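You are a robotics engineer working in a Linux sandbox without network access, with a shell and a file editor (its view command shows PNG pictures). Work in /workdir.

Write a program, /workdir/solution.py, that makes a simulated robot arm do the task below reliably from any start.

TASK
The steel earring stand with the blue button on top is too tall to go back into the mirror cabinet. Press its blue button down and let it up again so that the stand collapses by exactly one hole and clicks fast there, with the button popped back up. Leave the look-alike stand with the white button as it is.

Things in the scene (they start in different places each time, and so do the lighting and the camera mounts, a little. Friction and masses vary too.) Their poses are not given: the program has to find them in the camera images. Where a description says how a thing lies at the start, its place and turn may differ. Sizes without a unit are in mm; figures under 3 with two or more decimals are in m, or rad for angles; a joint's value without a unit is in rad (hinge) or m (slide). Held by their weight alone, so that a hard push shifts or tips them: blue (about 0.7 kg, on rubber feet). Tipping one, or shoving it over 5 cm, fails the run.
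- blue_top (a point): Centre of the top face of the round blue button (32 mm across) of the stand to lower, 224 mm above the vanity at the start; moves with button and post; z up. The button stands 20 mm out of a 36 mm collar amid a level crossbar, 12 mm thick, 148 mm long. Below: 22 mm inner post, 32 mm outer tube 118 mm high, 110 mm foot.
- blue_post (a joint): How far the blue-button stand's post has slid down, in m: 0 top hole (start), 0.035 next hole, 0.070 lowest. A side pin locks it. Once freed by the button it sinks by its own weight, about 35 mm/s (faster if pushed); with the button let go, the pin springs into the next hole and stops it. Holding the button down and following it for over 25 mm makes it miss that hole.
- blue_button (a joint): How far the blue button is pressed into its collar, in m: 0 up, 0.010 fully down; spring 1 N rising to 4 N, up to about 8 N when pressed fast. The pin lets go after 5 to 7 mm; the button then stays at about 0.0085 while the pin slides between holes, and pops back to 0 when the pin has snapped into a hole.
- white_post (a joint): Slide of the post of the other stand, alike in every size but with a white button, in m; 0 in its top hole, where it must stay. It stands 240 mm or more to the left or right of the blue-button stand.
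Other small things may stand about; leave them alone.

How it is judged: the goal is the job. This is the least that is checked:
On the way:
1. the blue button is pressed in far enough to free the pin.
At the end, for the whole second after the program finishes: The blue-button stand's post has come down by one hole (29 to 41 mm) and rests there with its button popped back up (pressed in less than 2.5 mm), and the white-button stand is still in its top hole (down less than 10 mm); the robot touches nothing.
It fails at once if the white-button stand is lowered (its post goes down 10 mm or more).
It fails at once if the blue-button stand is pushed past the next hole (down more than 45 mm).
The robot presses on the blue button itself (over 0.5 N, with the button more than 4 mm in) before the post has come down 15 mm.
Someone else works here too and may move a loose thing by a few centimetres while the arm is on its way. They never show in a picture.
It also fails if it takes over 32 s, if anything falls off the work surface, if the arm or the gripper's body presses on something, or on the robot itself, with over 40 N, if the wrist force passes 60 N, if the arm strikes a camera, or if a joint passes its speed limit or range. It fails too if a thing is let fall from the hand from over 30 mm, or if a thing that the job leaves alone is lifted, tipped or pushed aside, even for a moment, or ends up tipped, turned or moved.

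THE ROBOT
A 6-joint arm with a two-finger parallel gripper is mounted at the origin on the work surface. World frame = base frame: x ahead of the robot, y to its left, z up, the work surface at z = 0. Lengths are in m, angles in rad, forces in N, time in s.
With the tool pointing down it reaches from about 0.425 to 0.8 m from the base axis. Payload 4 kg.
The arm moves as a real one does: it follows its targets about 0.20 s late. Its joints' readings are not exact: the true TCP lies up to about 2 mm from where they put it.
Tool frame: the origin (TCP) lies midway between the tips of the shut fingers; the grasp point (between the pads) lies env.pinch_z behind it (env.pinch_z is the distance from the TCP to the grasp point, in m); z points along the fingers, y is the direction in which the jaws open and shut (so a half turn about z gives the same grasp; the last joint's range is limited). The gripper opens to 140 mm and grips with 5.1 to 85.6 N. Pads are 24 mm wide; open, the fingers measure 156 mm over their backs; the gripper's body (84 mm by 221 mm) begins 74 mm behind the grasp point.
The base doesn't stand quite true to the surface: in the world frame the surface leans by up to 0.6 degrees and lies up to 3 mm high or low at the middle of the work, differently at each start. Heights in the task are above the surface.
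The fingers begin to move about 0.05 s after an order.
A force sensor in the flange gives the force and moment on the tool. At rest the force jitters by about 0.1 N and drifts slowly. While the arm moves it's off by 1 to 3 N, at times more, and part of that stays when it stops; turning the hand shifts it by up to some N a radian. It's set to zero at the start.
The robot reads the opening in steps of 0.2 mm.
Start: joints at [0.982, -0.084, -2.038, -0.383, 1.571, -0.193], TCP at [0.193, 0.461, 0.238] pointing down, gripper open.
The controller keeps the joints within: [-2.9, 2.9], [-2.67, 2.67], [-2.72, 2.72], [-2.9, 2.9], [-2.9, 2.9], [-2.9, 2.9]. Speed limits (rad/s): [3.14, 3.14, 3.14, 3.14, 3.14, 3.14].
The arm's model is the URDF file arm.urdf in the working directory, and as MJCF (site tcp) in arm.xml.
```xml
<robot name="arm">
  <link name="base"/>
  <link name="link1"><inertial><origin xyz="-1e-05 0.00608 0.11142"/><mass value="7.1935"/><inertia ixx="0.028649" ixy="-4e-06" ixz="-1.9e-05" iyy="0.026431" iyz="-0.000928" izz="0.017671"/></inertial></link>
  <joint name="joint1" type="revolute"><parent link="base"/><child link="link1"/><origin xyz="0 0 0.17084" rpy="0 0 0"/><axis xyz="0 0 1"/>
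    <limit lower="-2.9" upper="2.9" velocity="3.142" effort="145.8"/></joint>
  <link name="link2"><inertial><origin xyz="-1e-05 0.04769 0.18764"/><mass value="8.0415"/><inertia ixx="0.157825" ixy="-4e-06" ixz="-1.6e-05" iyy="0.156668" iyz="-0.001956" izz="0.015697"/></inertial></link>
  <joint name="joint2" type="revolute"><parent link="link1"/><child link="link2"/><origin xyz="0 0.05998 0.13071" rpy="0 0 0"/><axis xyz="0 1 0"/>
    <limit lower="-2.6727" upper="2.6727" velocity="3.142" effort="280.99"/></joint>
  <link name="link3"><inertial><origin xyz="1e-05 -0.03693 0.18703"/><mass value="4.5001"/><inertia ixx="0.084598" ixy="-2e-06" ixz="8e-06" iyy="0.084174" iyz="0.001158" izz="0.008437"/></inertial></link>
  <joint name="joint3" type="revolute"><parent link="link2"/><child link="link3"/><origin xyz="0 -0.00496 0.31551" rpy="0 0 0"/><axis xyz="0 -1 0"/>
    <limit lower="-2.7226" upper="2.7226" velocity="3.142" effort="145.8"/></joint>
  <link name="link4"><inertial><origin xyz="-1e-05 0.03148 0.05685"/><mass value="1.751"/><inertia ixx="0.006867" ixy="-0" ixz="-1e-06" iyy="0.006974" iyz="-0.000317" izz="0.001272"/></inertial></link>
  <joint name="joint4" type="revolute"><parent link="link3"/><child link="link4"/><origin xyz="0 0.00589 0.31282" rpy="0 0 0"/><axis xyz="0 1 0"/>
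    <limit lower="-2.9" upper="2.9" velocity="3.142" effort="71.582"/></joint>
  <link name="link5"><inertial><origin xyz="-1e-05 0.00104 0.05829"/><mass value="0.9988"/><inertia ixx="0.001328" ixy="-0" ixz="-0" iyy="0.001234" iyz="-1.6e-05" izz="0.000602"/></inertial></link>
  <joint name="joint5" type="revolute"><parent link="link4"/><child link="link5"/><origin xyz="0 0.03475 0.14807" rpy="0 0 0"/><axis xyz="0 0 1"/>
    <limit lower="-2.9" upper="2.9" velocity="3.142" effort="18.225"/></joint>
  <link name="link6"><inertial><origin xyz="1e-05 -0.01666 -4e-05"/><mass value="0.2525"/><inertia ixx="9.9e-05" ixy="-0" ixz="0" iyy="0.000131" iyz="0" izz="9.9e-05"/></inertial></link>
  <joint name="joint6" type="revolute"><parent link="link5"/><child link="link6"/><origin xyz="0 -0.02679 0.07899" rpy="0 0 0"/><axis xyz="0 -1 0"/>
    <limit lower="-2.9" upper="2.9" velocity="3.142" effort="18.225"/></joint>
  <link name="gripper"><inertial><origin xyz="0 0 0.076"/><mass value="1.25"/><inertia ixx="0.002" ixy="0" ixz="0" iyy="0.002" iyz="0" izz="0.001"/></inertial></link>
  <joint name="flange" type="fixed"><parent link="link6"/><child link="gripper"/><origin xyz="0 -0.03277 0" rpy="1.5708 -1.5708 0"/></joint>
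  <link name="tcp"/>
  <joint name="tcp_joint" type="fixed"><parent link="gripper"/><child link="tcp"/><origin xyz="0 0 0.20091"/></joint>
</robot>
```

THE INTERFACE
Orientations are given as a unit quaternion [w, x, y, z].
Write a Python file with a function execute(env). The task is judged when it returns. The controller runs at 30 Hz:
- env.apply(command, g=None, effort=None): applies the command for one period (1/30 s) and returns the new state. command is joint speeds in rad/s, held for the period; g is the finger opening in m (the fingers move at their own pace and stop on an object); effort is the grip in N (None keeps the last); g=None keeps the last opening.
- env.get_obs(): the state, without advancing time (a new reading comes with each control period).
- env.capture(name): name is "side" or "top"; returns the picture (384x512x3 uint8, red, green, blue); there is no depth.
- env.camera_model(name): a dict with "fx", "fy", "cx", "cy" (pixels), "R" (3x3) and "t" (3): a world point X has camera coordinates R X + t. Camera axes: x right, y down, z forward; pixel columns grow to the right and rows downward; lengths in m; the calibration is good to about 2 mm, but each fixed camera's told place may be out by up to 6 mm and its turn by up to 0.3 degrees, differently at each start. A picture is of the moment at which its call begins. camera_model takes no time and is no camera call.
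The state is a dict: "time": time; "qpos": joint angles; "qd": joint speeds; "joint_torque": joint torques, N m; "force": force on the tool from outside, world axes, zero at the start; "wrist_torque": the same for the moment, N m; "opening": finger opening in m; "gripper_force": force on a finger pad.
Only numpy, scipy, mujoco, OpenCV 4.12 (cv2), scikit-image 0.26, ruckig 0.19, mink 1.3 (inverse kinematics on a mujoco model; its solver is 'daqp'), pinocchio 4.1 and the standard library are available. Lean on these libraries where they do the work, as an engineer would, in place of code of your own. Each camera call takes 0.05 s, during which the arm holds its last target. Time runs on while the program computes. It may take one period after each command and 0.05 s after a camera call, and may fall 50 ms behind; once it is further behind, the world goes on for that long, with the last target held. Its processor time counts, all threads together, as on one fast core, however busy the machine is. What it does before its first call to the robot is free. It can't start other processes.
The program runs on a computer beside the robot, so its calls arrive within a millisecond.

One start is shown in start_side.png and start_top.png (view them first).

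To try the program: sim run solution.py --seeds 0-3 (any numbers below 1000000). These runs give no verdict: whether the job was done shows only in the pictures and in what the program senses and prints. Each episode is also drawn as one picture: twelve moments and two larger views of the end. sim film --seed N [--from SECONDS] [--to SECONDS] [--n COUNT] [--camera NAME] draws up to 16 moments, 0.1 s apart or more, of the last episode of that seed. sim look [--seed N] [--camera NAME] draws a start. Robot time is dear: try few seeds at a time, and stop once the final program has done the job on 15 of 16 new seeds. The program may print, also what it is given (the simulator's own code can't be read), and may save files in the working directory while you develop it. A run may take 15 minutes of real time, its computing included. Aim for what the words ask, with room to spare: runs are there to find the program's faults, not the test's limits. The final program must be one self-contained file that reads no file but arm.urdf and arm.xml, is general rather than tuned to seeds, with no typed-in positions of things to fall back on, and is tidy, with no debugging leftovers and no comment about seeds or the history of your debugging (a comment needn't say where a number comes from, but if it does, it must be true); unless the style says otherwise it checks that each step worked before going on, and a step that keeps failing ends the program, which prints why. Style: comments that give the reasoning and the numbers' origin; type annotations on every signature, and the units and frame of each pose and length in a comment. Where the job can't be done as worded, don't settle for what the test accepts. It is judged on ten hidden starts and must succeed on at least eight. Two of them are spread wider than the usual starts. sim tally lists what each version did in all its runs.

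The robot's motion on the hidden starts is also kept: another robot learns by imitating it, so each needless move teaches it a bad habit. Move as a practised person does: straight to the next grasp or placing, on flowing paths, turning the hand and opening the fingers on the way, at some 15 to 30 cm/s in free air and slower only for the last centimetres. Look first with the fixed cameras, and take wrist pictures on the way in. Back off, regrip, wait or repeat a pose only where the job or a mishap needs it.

View /workdir/start_side.png

View /workdir/start_top.png

```bash
cd /workdir; ls -la; cat arm.xml; sim --help; nproc
```

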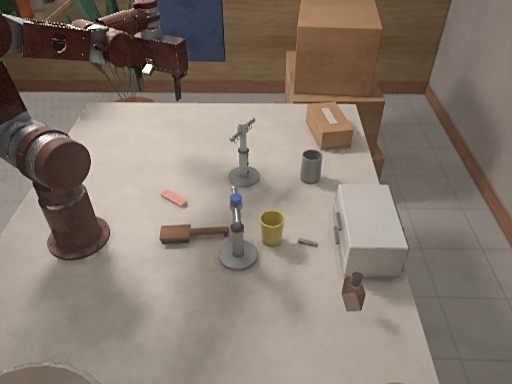

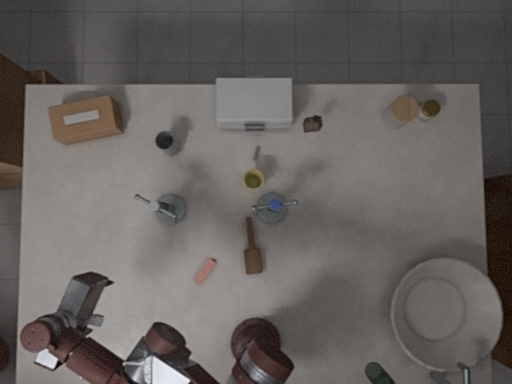

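```text
total 520
drwxr-xr-x  3 agent agent   4096 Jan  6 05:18 .
drwxr-xr-x 23 root  root    4096 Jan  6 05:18 ..
-rw-r--r--  1 agent agent   3069 Jan  1  1970 arm.urdf
-rw-r--r--  1 agent agent   2104 Jan  1  1970 arm.xml
drwxr-xr-x  2 agent agent   4096 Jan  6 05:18 pics
-rw-r--r--  1 agent agent 246102 Jan  1  1970 start_side.png
-rw-r--r--  1 agent agent 260752 Jan  1  1970 start_top.png
<mujoco model="arm">
  <compiler angle="radian" eulerseq="XYZ"/>
  <worldbody>
    <body name="link1" pos="0 0 0.17084" euler="0 0 0">
      <joint name="joint1" axis="0 0 1" range="-2.9 2.9" armature="2.16"/>
      <inertial pos="-1e-05 0.00608 0.11142" mass="7.1935" fullinertia="0.028649 0.026431 0.017671 -4e-06 -1.9e-05 -0.000928"/>
      <body name="link2" pos="0 0.05998 0.13071" euler="0 0 0">
        <joint name="joint2" axis="0 1 0" range="-2.6727 2.6727" armature="5.34"/>
        <inertial pos="-1e-05 0.04769 0.18764" mass="8.0415" fullinertia="0.157825 0.156668 0.015697 -4e-06 -1.6e-05 -0.001956"/>
        <body name="link3" pos="0 -0.00496 0.31551" euler="0 0 0">
          <joint name="joint3" axis="0 -1 0" range="-2.7226 2.7226" armature="1.9"/>
          <inertial pos="1e-05 -0.03693 0.18703" mass="4.5001" fullinertia="0.084598 0.084174 0.008437 -2e-06 8e-06 0.001158"/>
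          <body name="link4" pos="0 0.00589 0.31282" euler="0 0 0">
            <joint name="joint4" axis="0 1 0" range="-2.9 2.9" armature="0.581"/>
            <inertial pos="-1e-05 0.03148 0.05685" mass="1.751" fullinertia="0.006867 0.006974 0.001272 -0 -1e-06 -0.000317"/>
            <body name="link5" pos="0 0.03475 0.14807" euler="0 0 0">
              <joint name="joint5" axis="0 0 1" range="-2.9 2.9" armature="0.115"/>
              <inertial pos="-1e-05 0.00104 0.05829" mass="0.9988" fullinertia="0.001328 0.001234 0.000602 -0 -0 -1.6e-05"/>
              <body name="link6" pos="0 -0.02679 0.07899" euler="0 0 0">
                <joint name="joint6" axis="0 -1 0" range="-2.9 2.9" armature="0.103"/>
                <inertial pos="1e-05 -0.01666 -4e-05" mass="0.2525" fullinertia="9.9e-05 0.000131 9.9e-05 -0 0 0"/>
                <body name="gripper" pos="0 -0.03277 0" euler="1.5708 -1.5708 0">
                  <inertial pos="0 0 0.076" mass="1.25" diaginertia="0.002 0.002 0.001"/>
                  <site name="tcp" pos="0 0 0.20091"/>
                </body>
              </body>
            </body>
          </body>
        </body>
      </body>
    </body>
  </worldbody>
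</mujoco>usage: sim [-h] {run,look,film,tally} ...

positional arguments:
  {run,look,film,tally}

options:
  -h, --help            show this help message and exit
4
```

```bash
cd /workdir; sim run --help; sim look --help; sim film --help; mkdir -p dev; cat > dev/grab.py <<'E'
import numpy as np, pickle, time, os
def execute(env):
    d={n:[env.capture(n) for _ in range(2)] for n in('side','top')}
    d['cam']={n:env.camera_model(n) for n in('side','top')}
    d['obs']=env.get_obs()
    print(d['cam'],d['obs'],env.pinch_z,[a for a in dir(env) if not a.startswith('_')])
    pickle.dump(d,open('/workdir/dev/g_%d.pkl'%(time.time()*1000),'wb'))
E
time sim run dev/grab.py --seeds 0-1; ls dev pics
```

```text
usage: sim run [-h] [--seeds SEEDS] [--film] program

positional arguments:
  program

options:
  -h, --help     show this help message and exit
  --seeds SEEDS
  --film
usage: sim look [-h] [--seed SEED] [--camera CAMERA]

options:
  -h, --help       show this help message and exit
  --seed SEED
  --camera CAMERA
usage: sim film [-h] [--seed SEED] [--from START] [--to STOP] [--n N]
                [--camera CAMERA]

options:
  -h, --help       show this help message and exit
  --seed SEED
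  --from START
  --to STOP
  --n N
  --camera CAMERA
seed 0: ran (1.5 s)
  peaks (forces smoothed over 0.04 s; joint_speed as a share of its limit): {'wrist_N': 0.09, 'joint_speed': 0.0}
  printed:
    {'side': {'fx': 428.6953842157369, 'fy': 428.6953842157369, 'cx': 248.57420119160378, 'cy': 203.92990748257859, 'R': array([[ 0.99930168,  0.03675599,  0.00671907],
           [ 0.0287449 , -0.64134327, -0.76671542],
           [-0.02387216,  0.76637315, -0.64195196]]), 't': array([-0.51859922,  0.09214501,  1.2558414 ])}, 'top': {'fx': 355.0031756988796, 'fy': 355.0031756988796, 'cx': 259.0865932611719, 'cy': 202.46843077107613, 'R': array([[-0.00734872, -0.99996697, -0.00347105],
           [-0.99618188,  0.00762278, -0.08696875],
           [ 0.08699234,  0.00281868, -0.99620499]]), 't': array([-0.01032809,  0.52867977,  1.24580021])}} {'time': 0.2, 'qpos': array([ 0.98147477, -0.07911164, -2.03793965, -0.37863029,  1.57078904,
           -0.19249733]), 'qd': array([-0.00216275,  0.0001648 ,  0.00029747,  0.00087807, -0.00143698,
            0.00048838]), 'joint_torque': array([ 2.31023862e-02, -2.38375522e+01,  2.75722320e+01, -6.05689587e+00,
            3.05115187e-02, -5.71762381e-02]), 'force': array([-0.18054188, -0.17044356, -0.23611874]), 'wrist_torque': array([-0.00882273, -0.00531373, -0.00299549]), 'gripper_force': 0.0, 'opening': 0.14041499999999998} 0.0115 ['IKError', 'apply', 'camera_model', 'capture', 'get_obs', 'pinch_z']
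seed 1: ran (1.5 s)
  peaks (forces smoothed over 0.04 s; joint_speed as a share of its limit): {'wrist_N': 0.1, 'joint_speed': 0.0}
  printed:
    {'side': {'fx': 428.6953842157369, 'fy': 428.6953842157369, 'cx': 248.57420119160378, 'cy': 203.92990748257859, 'R': array([[ 0.99945662,  0.01396551, -0.02985697],
           [-0.01333901, -0.65695668, -0.75381032],
           [-0.03014208,  0.75379897, -0.65641341]]), 't': array([-0.51288073,  0.11658407,  1.25758269])}, 'top': {'fx': 355.0031756988796, 'fy': 355.0031756988796, 'cx': 259.0865932611719, 'cy': 202.46843077107613, 'R': array([[-2.04566214e-02, -9.99790437e-01, -7.80529378e-04],
           [-9.95949154e-01,  2.04463849e-02, -8.75627112e-02],
           [ 8.75603203e-02, -1.01386966e-03, -9.96158703e-01]]), 't': array([0.00968023, 0.52317798, 1.26588375])}} {'time': 0.2, 'qpos': array([ 0.98153082, -0.07917368, -2.03792164, -0.37864157,  1.57081872,
           -0.19249705]), 'qd': array([-4.48085284e-04, -6.67003399e-04, -1.70204882e-03, -2.90536196e-04,
           -4.05846691e-04,  3.33509114e-05]), 'joint_torque': array([-2.31634079e-01, -2.34913353e+01,  2.76310842e+01, -6.09213679e+00,
            1.71108597e-02, -4.51975966e-03]), 'force': array([-0.00377551, -0.09169577, -0.21331741]), 'wrist_torque': array([-0.00360839, -0.0105354 ,  0.00270982]), 'gripper_force': 0.0, 'opening': 0.14041499999999998} 0.0115 ['IKError', 'apply', 'camera_model', 'capture', 'get_obs', 'pinch_z']
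2 run
dev:
g_1799212707187.pkl
g_1799212707253.pkl
grab.py

pics:

real	0m2.336s
user	0m0.027s
sys	0m0.000s
```

```bash
cd /workdir; for s in 2 3 4 5 6 7 8 9; do sim look --seed $s --camera side;  sim look --seed $s --camera top; done; ls pics; sim tally
```

```text
picture: /workdir/pics/look_1.png
picture: /workdir/pics/look_2.png
picture: /workdir/pics/look_3.png
picture: /workdir/pics/look_4.png
picture: /workdir/pics/look_5.png
picture: /workdir/pics/look_6.png
picture: /workdir/pics/look_7.png
picture: /workdir/pics/look_8.png
picture: /workdir/pics/look_9.png
picture: /workdir/pics/look_10.png
picture: /workdir/pics/look_11.png
picture: /workdir/pics/look_12.png
picture: /workdir/pics/look_13.png
picture: /workdir/pics/look_14.png
picture: /workdir/pics/look_15.png
picture: /workdir/pics/look_16.png
look_1.png
look_10.png
look_11.png
look_12.png
look_13.png
look_14.png
look_15.png
look_16.png
look_2.png
look_3.png
look_4.png
look_5.png
look_6.png
look_7.png
look_8.png
look_9.png
version 1, dev/grab.py: 2 runs, on seeds 0-1; peak wrist force 0 N, highest fall 0 mm, largest shift of a thing to be left alone 0 mm
The program as it stands hasn't run.
```

```bash
cd /workdir; python -c "
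import cv2,numpy as np
I=[cv2.imread(f'pics/look_{i}.png') for i in range(1,17)]
print(I[0].shape)
for k in range(2):
  cv2.imwrite(f'dev/m{k}.png',np.vstack([np.hstack(I[8*k+4*r:8*k+4*r+4]) for r in range(2)]))
"
```

View /workdir/dev/m0.png

View /workdir/dev/m1.png

```text
(384, 512, 3)
```

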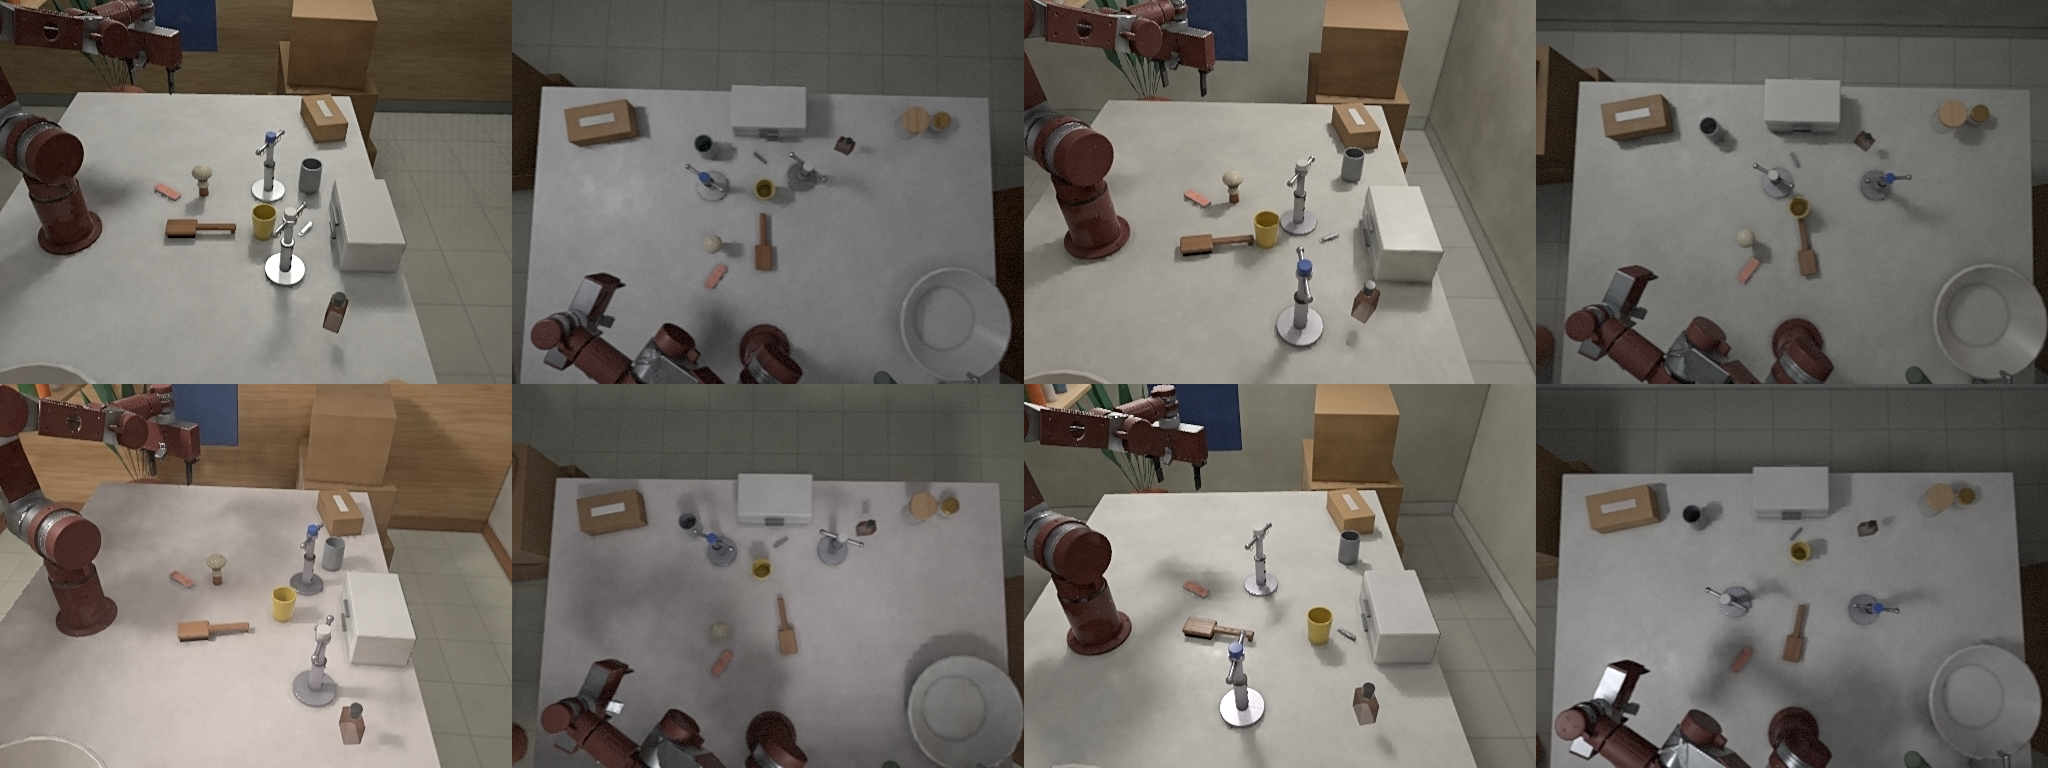

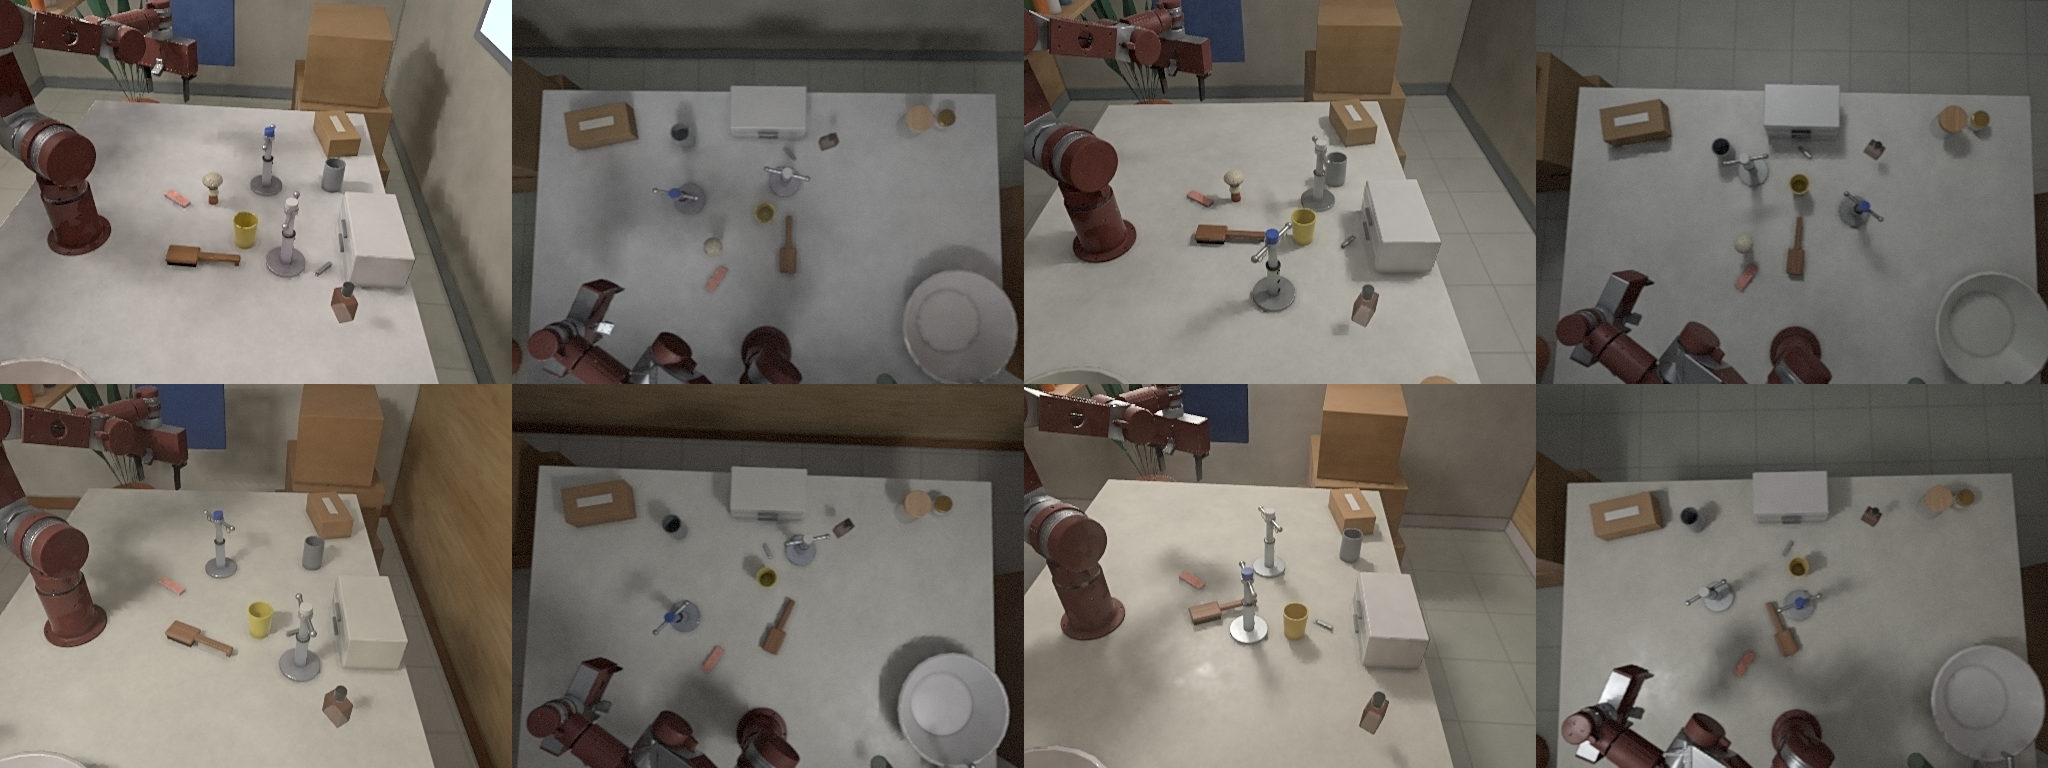

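```bash
cd /workdir; cat > dev/c.py <<'E'
import cv2,numpy as np,mujoco
rows=[[],[],[],[]]
for i in range(1,17):
    im=cv2.imread(f'pics/look_{i}.png'); f=im.astype(np.float32)
    b=(f[...,0]-np.maximum(f[...,1],f[...,2]))/(f[...,0]+20)
    b=cv2.GaussianBlur(b,(0,0),0.7)
    n,l,st,c=cv2.connectedComponentsWithStats((b>0.17).astype(np.uint8))
    print(i,[(st[k,4],c[k].round(1).tolist(),round(float(b[l==k].max()),2)) for k in range(1,n) if st[k,4]>6])
    k=[k for k in range(1,n) if 30<st[k,4]<400 and c[k][1]>90][0]
    x,y=c[k].astype(int)
    rows[(i-1)%2*2].append(cv2.resize(im[y-20:y+20,x-20:x+20],None,fx=6,fy=6,interpolation=0))
    rows[(i-1)%2*2+1].append(cv2.resize(cv2.cvtColor(np.clip(b[y-20:y+20,x-20:x+20]*500,0,255).astype(np.uint8),8),None,fx=6,fy=6,interpolation=0))
cv2.imwrite('dev/m0.png',np.vstack([np.hstack(r) for r in rows]))
m=mujoco.MjModel.from_xml_path('arm.xml');d=mujoco.MjData(m);d.qpos=[0.982, -0.084, -2.038, -0.383, 1.571, -0.193];mujoco.mj_forward(m,d);print(d.site_xpos,d.site_xmat.reshape(3,3).round(3),d.xpos)
E
python dev/c.py
```

View /workdir/dev/m0.png

```text
1 [(np.int32(2381), [188.9, 21.0], 0.27), (np.int32(55), [270.2, 137.8], 0.31)]
2 [(np.int32(80), [191.5, 176.6], 0.35)]
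3 [(np.int32(2517), [197.8, 24.4], 0.24), (np.int32(167), [280.0, 266.9], 0.31)]
4 [(np.int32(79), [353.4, 177.8], 0.34)]
5 [(np.int32(2851), [208.2, 24.8], 0.21), (np.int32(81), [312.4, 145.5], 0.3)]
6 [(np.int32(86), [199.5, 154.0], 0.33)]
7 [(np.int32(24), [127.2, 1.3], 0.25), (np.int32(3228), [187.5, 27.8], 0.28), (np.int32(75), [212.3, 269.2], 0.32)]
8 [(np.int32(95), [341.4, 223.5], 0.37)]
9 [(np.int32(3153), [206.1, 27.1], 0.25), (np.int32(80), [269.1, 131.4], 0.34)]
10 [(np.int32(87), [161.9, 193.2], 0.33)]
11 [(np.int32(2716), [192.2, 25.1], 0.24), (np.int32(151), [247.9, 235.3], 0.37)]
12 [(np.int32(97), [328.2, 206.0], 0.37)]
13 [(np.int32(7), [138.6, 0.3], 0.2), (np.int32(3312), [194.7, 27.2], 0.24), (np.int32(56), [217.5, 130.6], 0.27)]
14 [(np.int32(83), [157.4, 233.2], 0.36)]
15 [(np.int32(2040), [191.3, 17.2], 0.21), (np.int32(18), [211.4, 42.7], 0.17)]
Traceback (most recent call last):
  File "/workdir/dev/c.py", line 9, in <module>
    k=[k for k in range(1,n) if 30<st[k,4]<400 and c[k][1]>90][0]
      ~~~~~~~~~~~~~~~~~~~~~~~~~~~~~~~~~~~~~~~~~~~~~~~~~~~~~~~~^^^
IndexError: list index out of range
```

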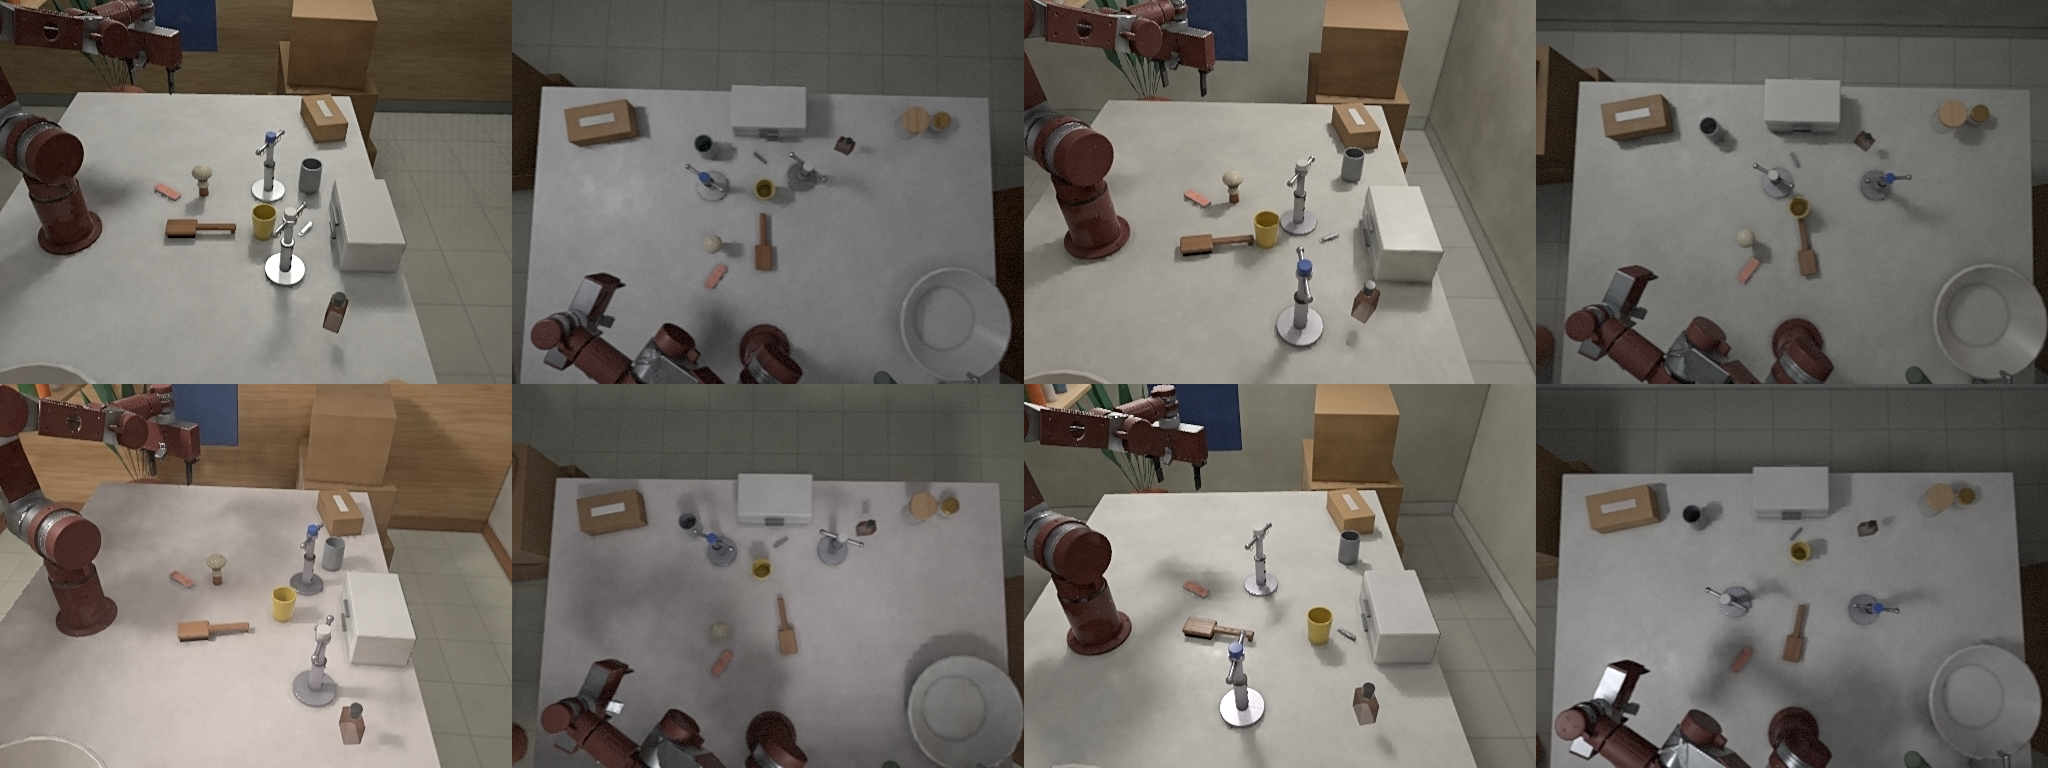

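```bash
cd /workdir; cat > dev/c.py <<'E'
import cv2,numpy as np,mujoco
rows=[[],[],[],[]]
for i in range(1,17):
    im=cv2.imread(f'pics/look_{i}.png'); f=im.astype(np.float32)
    w=np.median(f[130:300,150:370].reshape(-1,3),0); f*=w.mean()/w
    b=(f[...,0]-(f[...,1]+f[...,2])/2)/(f[...,0]+20)
    b=cv2.GaussianBlur(b,(0,0),0.7)
    n,l,st,c=cv2.connectedComponentsWithStats((b>0.13).astype(np.uint8))
    print(i,w,[(int(st[k,4]),c[k].round(1).tolist(),round(float(b[l==k].max()),2)) for k in range(1,n) if st[k,4]>6])
    k=[k for k in range(1,n) if 30<st[k,4]<400 and c[k][1]>90][0]
    x,y=c[k].astype(int)
    rows[(i-1)%2*2].append(cv2.resize(im[y-20:y+20,x-20:x+20],None,fx=6,fy=6,interpolation=0))
    rows[(i-1)%2*2+1].append(cv2.resize(cv2.cvtColor(np.clip(b[y-20:y+20,x-20:x+20]*500,0,255).astype(np.uint8),8),None,fx=6,fy=6,interpolation=0))
cv2.imwrite('dev/m0.png',np.vstack([np.hstack(r) for r in rows]))
m=mujoco.MjModel.from_xml_path('arm.xml');d=mujoco.MjData(m);d.qpos=[0.982, -0.084, -2.038, -0.383, 1.571, -0.193];mujoco.mj_forward(m,d);print(d.site_xpos,d.site_xmat.reshape(3,3).round(3),d.xpos)
E
python dev/c.py
```

View /workdir/dev/m0.png

```text
1 [155. 161. 164.] [(2521, [188.9, 21.5], 0.35), (99, [270.4, 137.1], 0.37)]
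2 [120. 120. 121.] [(108, [191.6, 176.8], 0.4)]
3 [153. 163. 167.] [(2784, [197.9, 25.2], 0.33), (238, [280.1, 267.1], 0.39)]
4 [114. 118. 119.] [(121, [353.0, 177.7], 0.42)]
5 [154. 161. 172.] [(3203, [208.2, 26.1], 0.3), (130, [312.2, 145.8], 0.39)]
6 [122. 123. 127.] [(124, [199.7, 154.4], 0.41)]
7 [171. 178. 182.] [(24, [37.0, 1.7], 0.19), (46, [127.3, 2.0], 0.32), (3407, [187.6, 28.4], 0.36), (190, [212.0, 266.7], 0.38)]
8 [122. 123. 124.] [(134, [341.1, 223.6], 0.43)]
9 [156. 162. 169.] [(3396, [205.9, 27.9], 0.34), (117, [269.0, 131.2], 0.43)]
10 [121. 121. 122.] [(117, [161.9, 193.1], 0.39)]
11 [147. 155. 159.] [(28, [40.5, 0.9], 0.22), (35, [130.1, 2.7], 0.26), (3005, [192.4, 26.3], 0.32), (204, [248.0, 235.4], 0.46)]
12 [117. 119. 119.] [(133, [327.9, 205.9], 0.44)]
13 [147. 161. 167.] [(3734, [194.1, 28.0], 0.34), (108, [217.6, 130.9], 0.37)]
14 [123. 128. 130.] [(137, [158.0, 233.2], 0.44)]
15 [157. 171. 178.] [(3027, [195.1, 24.6], 0.3), (123, [223.1, 188.8], 0.24)]
16 [116. 122. 124.] [(145, [263.4, 218.4], 0.42)]
[[0.19290041 0.46119892 0.23846987]] [[ 0.386  0.923 -0.   ]
 [ 0.923 -0.386 -0.   ]
 [-0.    -0.    -1.   ]] [[ 0.          0.          0.        ]
 [ 0.          0.          0.17084   ]
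 [-0.04987995  0.03331052  0.30155   ]
 [-0.06045649  0.00854182  0.61594754]
 [ 0.09577297  0.25308921  0.49898611]
 [ 0.14910675  0.39552444  0.49895595]
 [ 0.1929671   0.46121178  0.47214986]
 [ 0.19295784  0.46120994  0.43937986]]
```

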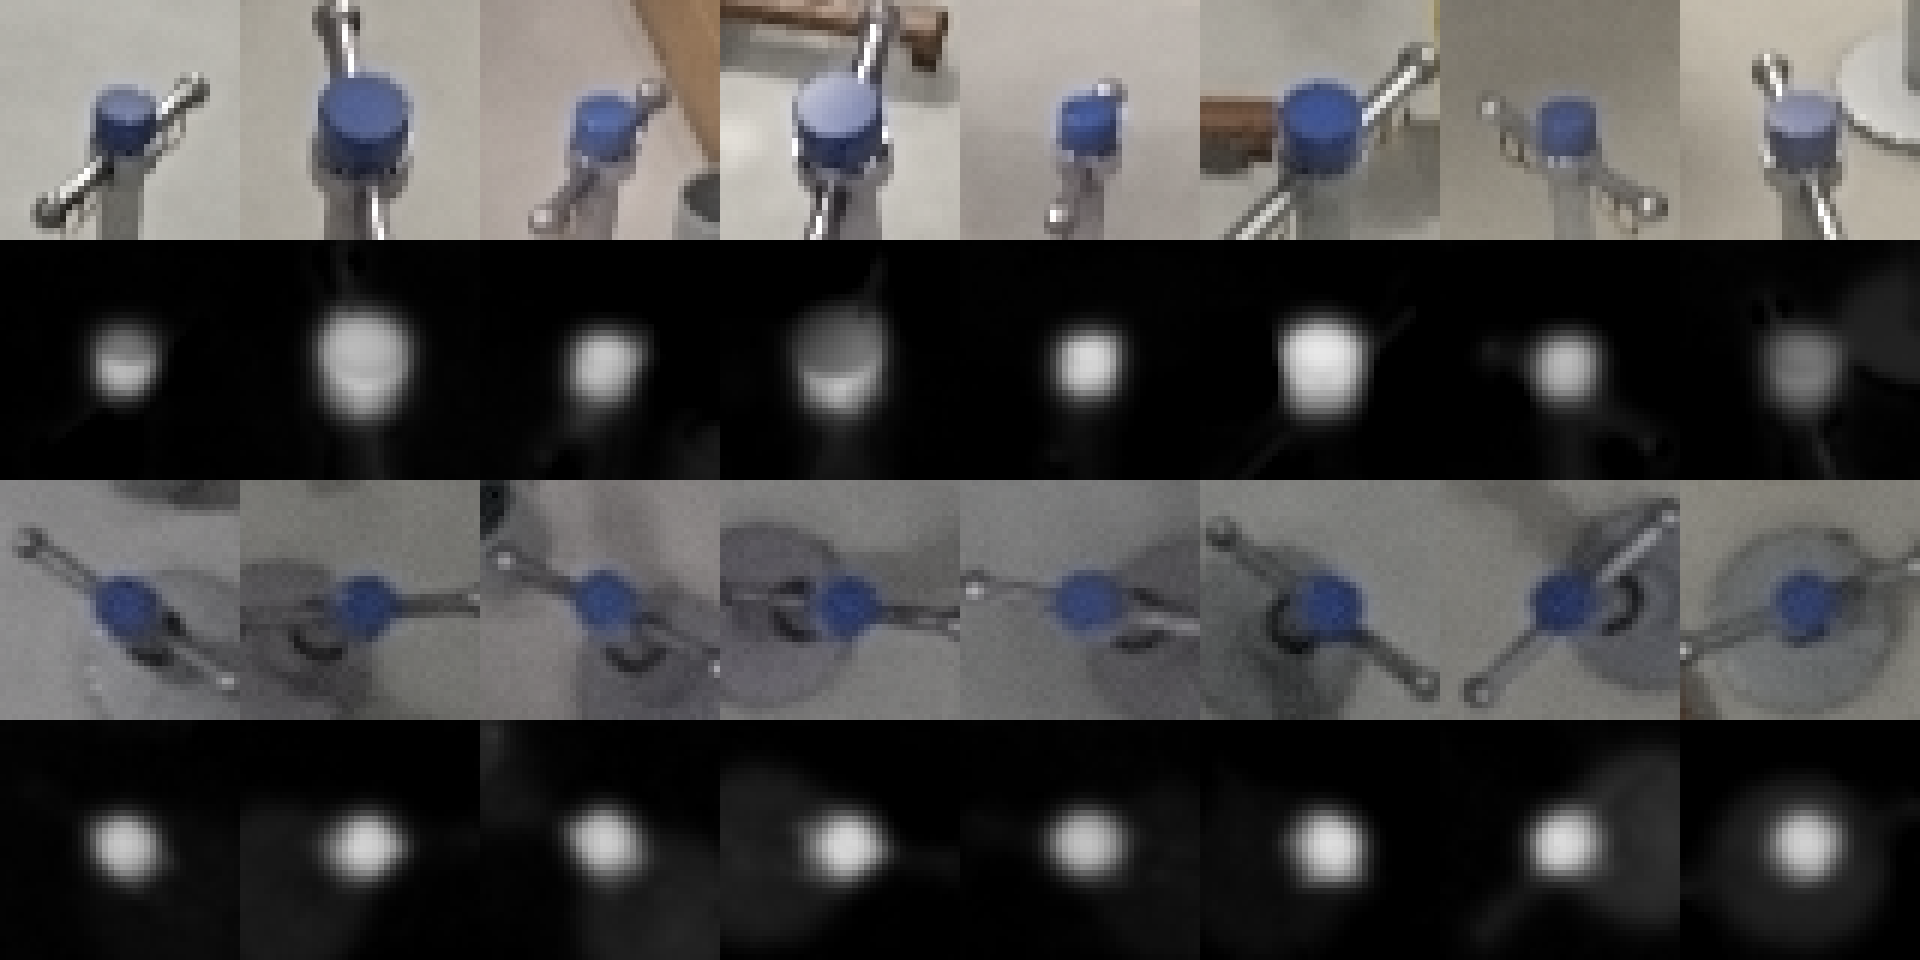

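```bash
cd /workdir; cat > dev/c.py <<'E'
import cv2,numpy as np,mujoco
rows=[[],[],[],[]]
for i in range(1,17):
    im=cv2.imread(f'pics/look_{i}.png'); f=im.astype(np.float32)
    w=np.median(f[130:300,150:370].reshape(-1,3),0); f*=w.mean()/w
    b=(f[...,0]-(f[...,1]+f[...,2])/2)
    b=cv2.GaussianBlur(b,(0,0),0.7)
    n,l,st,c=cv2.connectedComponentsWithStats((b>18).astype(np.uint8))
    print(i,w,[(int(st[k,4]),c[k].round(1).tolist(),round(float(b[l==k].max()),2)) for k in range(1,n) if st[k,4]>6])
    k=[k for k in range(1,n) if 30<st[k,4]<400 and c[k][1]>90][0]
    x,y=c[k].astype(int)
    rows[(i-1)%2*2].append(cv2.resize(im[y-20:y+20,x-20:x+20],None,fx=6,fy=6,interpolation=0))
    rows[(i-1)%2*2+1].append(cv2.resize(cv2.cvtColor(np.clip(b[y-20:y+20,x-20:x+20]*4,0,255).astype(np.uint8),8),None,fx=6,fy=6,interpolation=0))
cv2.imwrite('dev/m0.png',np.vstack([np.hstack(r) for r in rows]))
E
python dev/c.py
cat > dev/exp.py <<'E'
import numpy as np, pickle, time, mujoco, mink, cv2
m=mujoco.MjModel.from_xml_path('arm.xml'); cfg=mink.Configuration(m); d=mujoco.MjData(m)
def fk(q):
    d.qpos=q; mujoco.mj_kinematics(m,d); return d.site_xpos[0].copy()
def find(im,cam):
    f=im.astype(np.float32); w=np.median(f[130:300:4,150:370:4].reshape(-1,3),0); f*=w.mean()/w
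    b=cv2.GaussianBlur(f[...,2]-(f[...,0]+f[...,1])/2,(0,0),.7)
    n,l,st,c=cv2.connectedComponentsWithStats((b>20).astype(np.uint8))
    for k in range(1,n):
        if 30<st[k,4]<400 and c[k][1]>90:
            o=-cam['R'].T@cam['t']; r=cam['R'].T@[(c[k][0]-cam['cx'])/cam['fx'],(c[k][1]-cam['cy'])/cam['fy'],1]
            return o+r*(0.214-o[2])/r[2]
    return np.full(3,np.nan)
def execute(env):
    log=[];ims=[]
    o=env.get_obs(); q=o['qpos'].copy(); print(o['qpos'],fk(q))
    cams={n:env.camera_model(n) for n in('side','top')}
    def look(n):
        o=env.get_obs(); im=env.capture(n); ims.append((o['time'],n,im,fk(o['qpos']))); return find(im,cams[n])
    t=look('top'); s=look('side'); print(t,s)
    g=np.array([(t[0]+s[0])/2,.8*t[1]+.2*s[1],0.224]); bias=g-s
    cfg.update(q); task=mink.FrameTask('tcp','site',1,1); p0=fk(q)
    def go(p):
        nonlocal q
        yaw=np.arctan2(p[1],p[0])+0.0
        R=np.array([[np.cos(yaw),np.sin(yaw),0],[np.sin(yaw),-np.cos(yaw),0],[0,0,-1]])
        task.set_target(mink.SE3.from_rotation_and_translation(mink.SO3.from_matrix(R),p))
        v=mink.solve_ik(cfg,[task],1/30,'daqp',1e-6); cfg.integrate_inplace(v,1/30)
        o=env.apply(v,g=0.0); log.append(np.r_[o['time'],p,fk(o['qpos']),o['force'],o['wrist_torque'],o['opening']])
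    N=120
    for i in range(N):
        u=(i+1)/N; e=u*u*(3-2*u); uz=min(1,u*3); 
        r=np.hypot(*p0[:2])*(1-e)+np.hypot(*g[:2])*e; th=np.arctan2(p0[1],p0[0])*(1-e)+np.arctan2(g[1],g[0])*e
        p=np.array([r*np.cos(th),r*np.sin(th),p0[2]+(0.29-p0[2])*uz*uz*(3-2*uz)]); go(p)
        if i%10==9:
            a,b=look('side'),look('top'); print(round(log[-1][0],2),np.round(1e3*np.linalg.norm(log[-1][4:6]-g[:2])),((a-s)*1e3)[:2].round(1),((b-t)*1e3)[:2].round(1))
    g2=look('side')+bias; p1=p.copy(); p2=np.r_[g2[:2],0.24]
    for i in range(30):
        u=(i+1)/30; p=p1+(p2-p1)*u*u*(3-2*u); go(p)
        if i%6==5: print(round(log[-1][6],3),((look('side')-s)*1e3)[:2].round(1))
    while p[2]>0.224-0.017:
        p=p-[0,0,0.025/30]; go(p)
    for i in range(60):
        p=p+[0,0,0.06/60*2*np.sin(np.pi*(i+.5)/60)**2]; go(p)
        if i%10==9 and i>20: print(round(log[-1][0],2),round(log[-1][6],3),((look('side')-s)*1e3)[:2].round(1))
    pickle.dump((np.array(log),ims,cams),open('/workdir/dev/e_%d.pkl'%(time.time()*1000),'wb'))
E
sim run dev/exp.py --seeds 0-3
```

View /workdir/dev/m0.png

```text
1 [155. 161. 164.] [(2280, [189.0, 20.5], 27.56), (101, [270.3, 136.2], 44.03)]
2 [120. 120. 121.] [(99, [191.1, 176.6], 50.66)]
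3 [153. 163. 167.] [(2534, [198.2, 24.4], 26.59), (238, [280.2, 266.0], 64.71)]
4 [114. 118. 119.] [(98, [353.5, 177.5], 49.03)]
5 [154. 161. 172.] [(3092, [208.2, 25.7], 36.09), (140, [311.9, 145.4], 74.09)]
6 [122. 123. 127.] [(111, [199.5, 154.3], 54.31)]
7 [171. 178. 182.] [(9, [37.2, 1.1], 21.85), (16, [127.0, 1.0], 24.96), (3184, [187.6, 27.6], 31.34), (206, [211.7, 265.7], 47.04)]
8 [122. 123. 124.] [(114, [341.4, 223.7], 54.33)]
9 [156. 162. 169.] [(3314, [206.0, 27.4], 42.66), (1249, [499.8, 25.5], 24.98), (133, [268.7, 130.8], 76.59)]
10 [121. 121. 122.] [(110, [161.6, 193.2], 51.45)]
11 [147. 155. 159.] [(13, [41.2, 0.5], 23.19), (10, [130.3, 1.0], 22.59), (2813, [192.4, 25.4], 30.31), (202, [248.1, 234.7], 80.03)]
12 [117. 119. 119.] [(111, [328.2, 205.6], 56.07)]
13 [147. 161. 167.] [(3574, [194.2, 27.6], 38.46), (117, [217.4, 130.8], 58.2)]
14 [123. 128. 130.] [(117, [157.5, 233.3], 50.96)]
15 [157. 171. 178.] [(2672, [195.2, 23.2], 26.07), (7, [14.6, 8.7], 19.23), (15, [94.0, 18.0], 24.29), (81, [170.1, 33.0], 22.6), (130, [223.2, 187.7], 47.36), (213, [214.0, 246.7], 25.69)]
16 [116. 122. 124.] [(123, [263.2, 218.2], 53.84), (152, [75.2, 305.4], 19.18)]
seed 0: ran (11.43 s)
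  peaks (forces smoothed over 0.04 s; joint_speed as a share of its limit): {'wrist_N': 4.73, 'joint_speed': 0.11}
  printed:
    [ 0.98152822 -0.07913697 -2.03795732 -0.37862645  1.57082484 -0.1925378 ] [0.19235414 0.45988316 0.23512167]
    [0.57443552 0.11590934 0.214     ] [0.56729282 0.12289024 0.214     ]
    0.43 509.0 [-0.1 -0.4] [-0.1 -0.1]
    0.87 493.0 [-0.1 -0.2] [-0.   0.2]
    1.3 463.0 [0. 0.] [0.1 0.3]
    1.73 420.0 [-0.  -0.4] [0.1 0.3]
    2.17 368.0 [ 0.4 -0.3] [0.2 0.3]
    2.6 308.0 [ 0.7 -1.4] [-0.7 -0.7]
    3.03 244.0 [ 0.4 -1.5] [-0.5 -0.4]
    3.47 179.0 [ 0.5 -1.8] [-0.5 -0.2]
    3.9 119.0 [-0.1 -1.4] [-0.5  0.3]
    4.33 66.0 [-0.1 -0.6] [-6.2 -1.2]
    4.77 26.0 [ 0.2 -0.8] [-4.9 -0.7]
    5.2 4.0 [-0.1  0.1] [-3.6 -2.3]
    0.294 [ 0.  -0.1]
    0.287 [ 0.  -0.1]
    0.274 [-0.1  0.1]
    0.26 [ 0.  -0.1]
    0.248 [-0.7 -0.4]
    8.93 0.23 [ -1.  -43.1]
    9.32 0.249 [ -1.  -43.1]
    9.7 0.264 [ -1.  -43.1]
    10.08 0.27 [ -0.8 -43.1]
seed 1: ran (11.43 s)
  peaks (forces smoothed over 0.04 s; joint_speed as a share of its limit): {'wrist_N': 4.93, 'joint_speed': 0.16}
  printed:
    [ 0.98162536 -0.07917999 -2.03798193 -0.37862823  1.57084704 -0.19249177] [0.1923013  0.45990003 0.23513046]
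    [ 0.65061874 -0.15737073  0.214     ] [ 0.65778367 -0.16973171  0.214     ]
    0.43 771.0 [0. 0.] [0.1 0.1]
    0.87 751.0 [0. 0.] [-0.1  0.3]
    1.3 713.0 [0.  0.1] [0.1 0.2]
    1.73 657.0 [-0.1  0.2] [0.1 0.2]
    2.17 584.0 [-0.   0.2] [0.1 0.2]
    2.6 497.0 [0.  0.2] [ 0.2 -0.1]
    3.03 400.0 [ 0.4 -0.2] [ 0.4 -0.1]
    3.47 298.0 [ 0.3 -0.6] [-0.3 -0.3]
    3.9 200.0 [0.  0.3] [-0.5  0.6]
    4.33 112.0 [-0.   0.2] [-7.   1.9]
    4.77 45.0 [-0.1  0.4] [nan nan]
    5.2 7.0 [0.  0.5] [nan nan]
    0.294 [0.1 0.4]
    0.287 [0.1 0.3]
    0.274 [-0.   0.3]
    0.26 [-0.   0.3]
    0.249 [-0.   0.3]
    8.93 0.23 [ -5.1 -29.3]
    9.32 0.25 [ -4.8 -29.3]
    9.7 0.264 [ -4.8 -29.3]
    10.08 0.27 [ -5.  -29.1]
seed 2: ran (11.43 s)
  peaks (forces smoothed over 0.04 s; joint_speed as a share of its limit): {'wrist_N': 4.29, 'joint_speed': 0.09}
  printed:
    [ 0.98155378 -0.07923336 -2.04712866 -0.3786848   1.57080704 -0.19247862] [0.19040501 0.45698146 0.23048195]
    [0.58954432 0.19989112 0.214     ] [0.58987948 0.20729169 0.214     ]
    0.43 472.0 [0.1 0.3] [ 0.2 -0.2]
    0.87 457.0 [0.1 0.3] [ 0.2 -0.2]
    1.3 430.0 [0.1 0.3] [0.3 0. ]
    1.73 391.0 [0.2 0.5] [ 0.3 -0. ]
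    2.17 343.0 [-0.1 -0.3] [ 0.5 -0.1]
    2.6 288.0 [0.1 0.3] [ 0.5 -0.1]
    3.03 228.0 [0.1 0.3] [0.6 0.1]
    3.47 168.0 [0.2 0.8] [0.3 0.2]
    3.9 111.0 [0.1 0.7] [-0.2 -0.1]
    4.33 62.0 [0.2 0.5] [-0.2 -0.7]
    4.77 24.0 [0.1 0.7] [ 0.3 -0.2]
    5.2 5.0 [0.1 0.3] [ 0.4 -0.5]
    0.299 [0.1 0.2]
    0.292 [0.2 0.5]
    0.279 [ 0.  -0.1]
    0.265 [0.1 0.2]
    0.253 [ 0.  -0.1]
    8.93 0.235 [ -1.6 -46.9]
    9.32 0.254 [ -1.1 -44.2]
    9.7 0.269 [ -1.1 -43.3]
    10.08 0.275 [ -1.  -44.3]
seed 3: ran (11.43 s)
  peaks (forces smoothed over 0.04 s; joint_speed as a share of its limit): {'wrist_N': 4.71, 'joint_speed': 0.18}
  printed:
    [ 0.98143224 -0.08377489 -2.03799035 -0.37852701  1.57079443 -0.19250131] [0.19255178 0.46008001 0.23735187]
    [ 0.57501185 -0.27974201  0.214     ] [ 0.57559058 -0.27635217  0.214     ]
    0.43 830.0 [-0.1  0. ] [-0.  -0.2]
    0.87 810.0 [-0.1  0. ] [-0.  0.]
    1.3 771.0 [0. 0.] [0.1 0.1]
    1.73 712.0 [-0.1 -0. ] [0. 0.]
    2.17 634.0 [-0.2 -0. ] [-0.1 -0. ]
    2.6 540.0 [-0.1  0.1] [-0.1 -0. ]
    3.03 434.0 [-0.2  0.1] [-0.  -0.2]
    3.47 324.0 [-0.2  0.2] [-0.1 -0. ]
    3.9 216.0 [-0.2  0. ] [0. 0.]
    4.33 122.0 [-0.3 -0.4] [-1.3  0.8]
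    4.77 49.0 [-0.2 -0.6] [nan nan]
    5.2 8.0 [-0.2 -0.7] [3.  5.8]
    0.291 [-0.1 -0.5]
    0.284 [-0.1 -0.7]
    0.271 [-0.2 -0.8]
    0.257 [-0.1 -0.7]
    0.246 [-0.2 -2.5]
    8.93 0.227 [ -2.2 -25.1]
    9.32 0.246 [ -2.3 -25.2]
    9.7 0.261 [ -2.3 -25.3]
    10.08 0.267 [ -2.2 -25.2]
seed 0 drawn, picture: /workdir/pics/film_6_0.png
seed 1 drawn, picture: /workdir/pics/film_6_1.png
seed 2 drawn, picture: /workdir/pics/film_6_2.png
seed 3 drawn, picture: /workdir/pics/film_6_3.png
4 run
```

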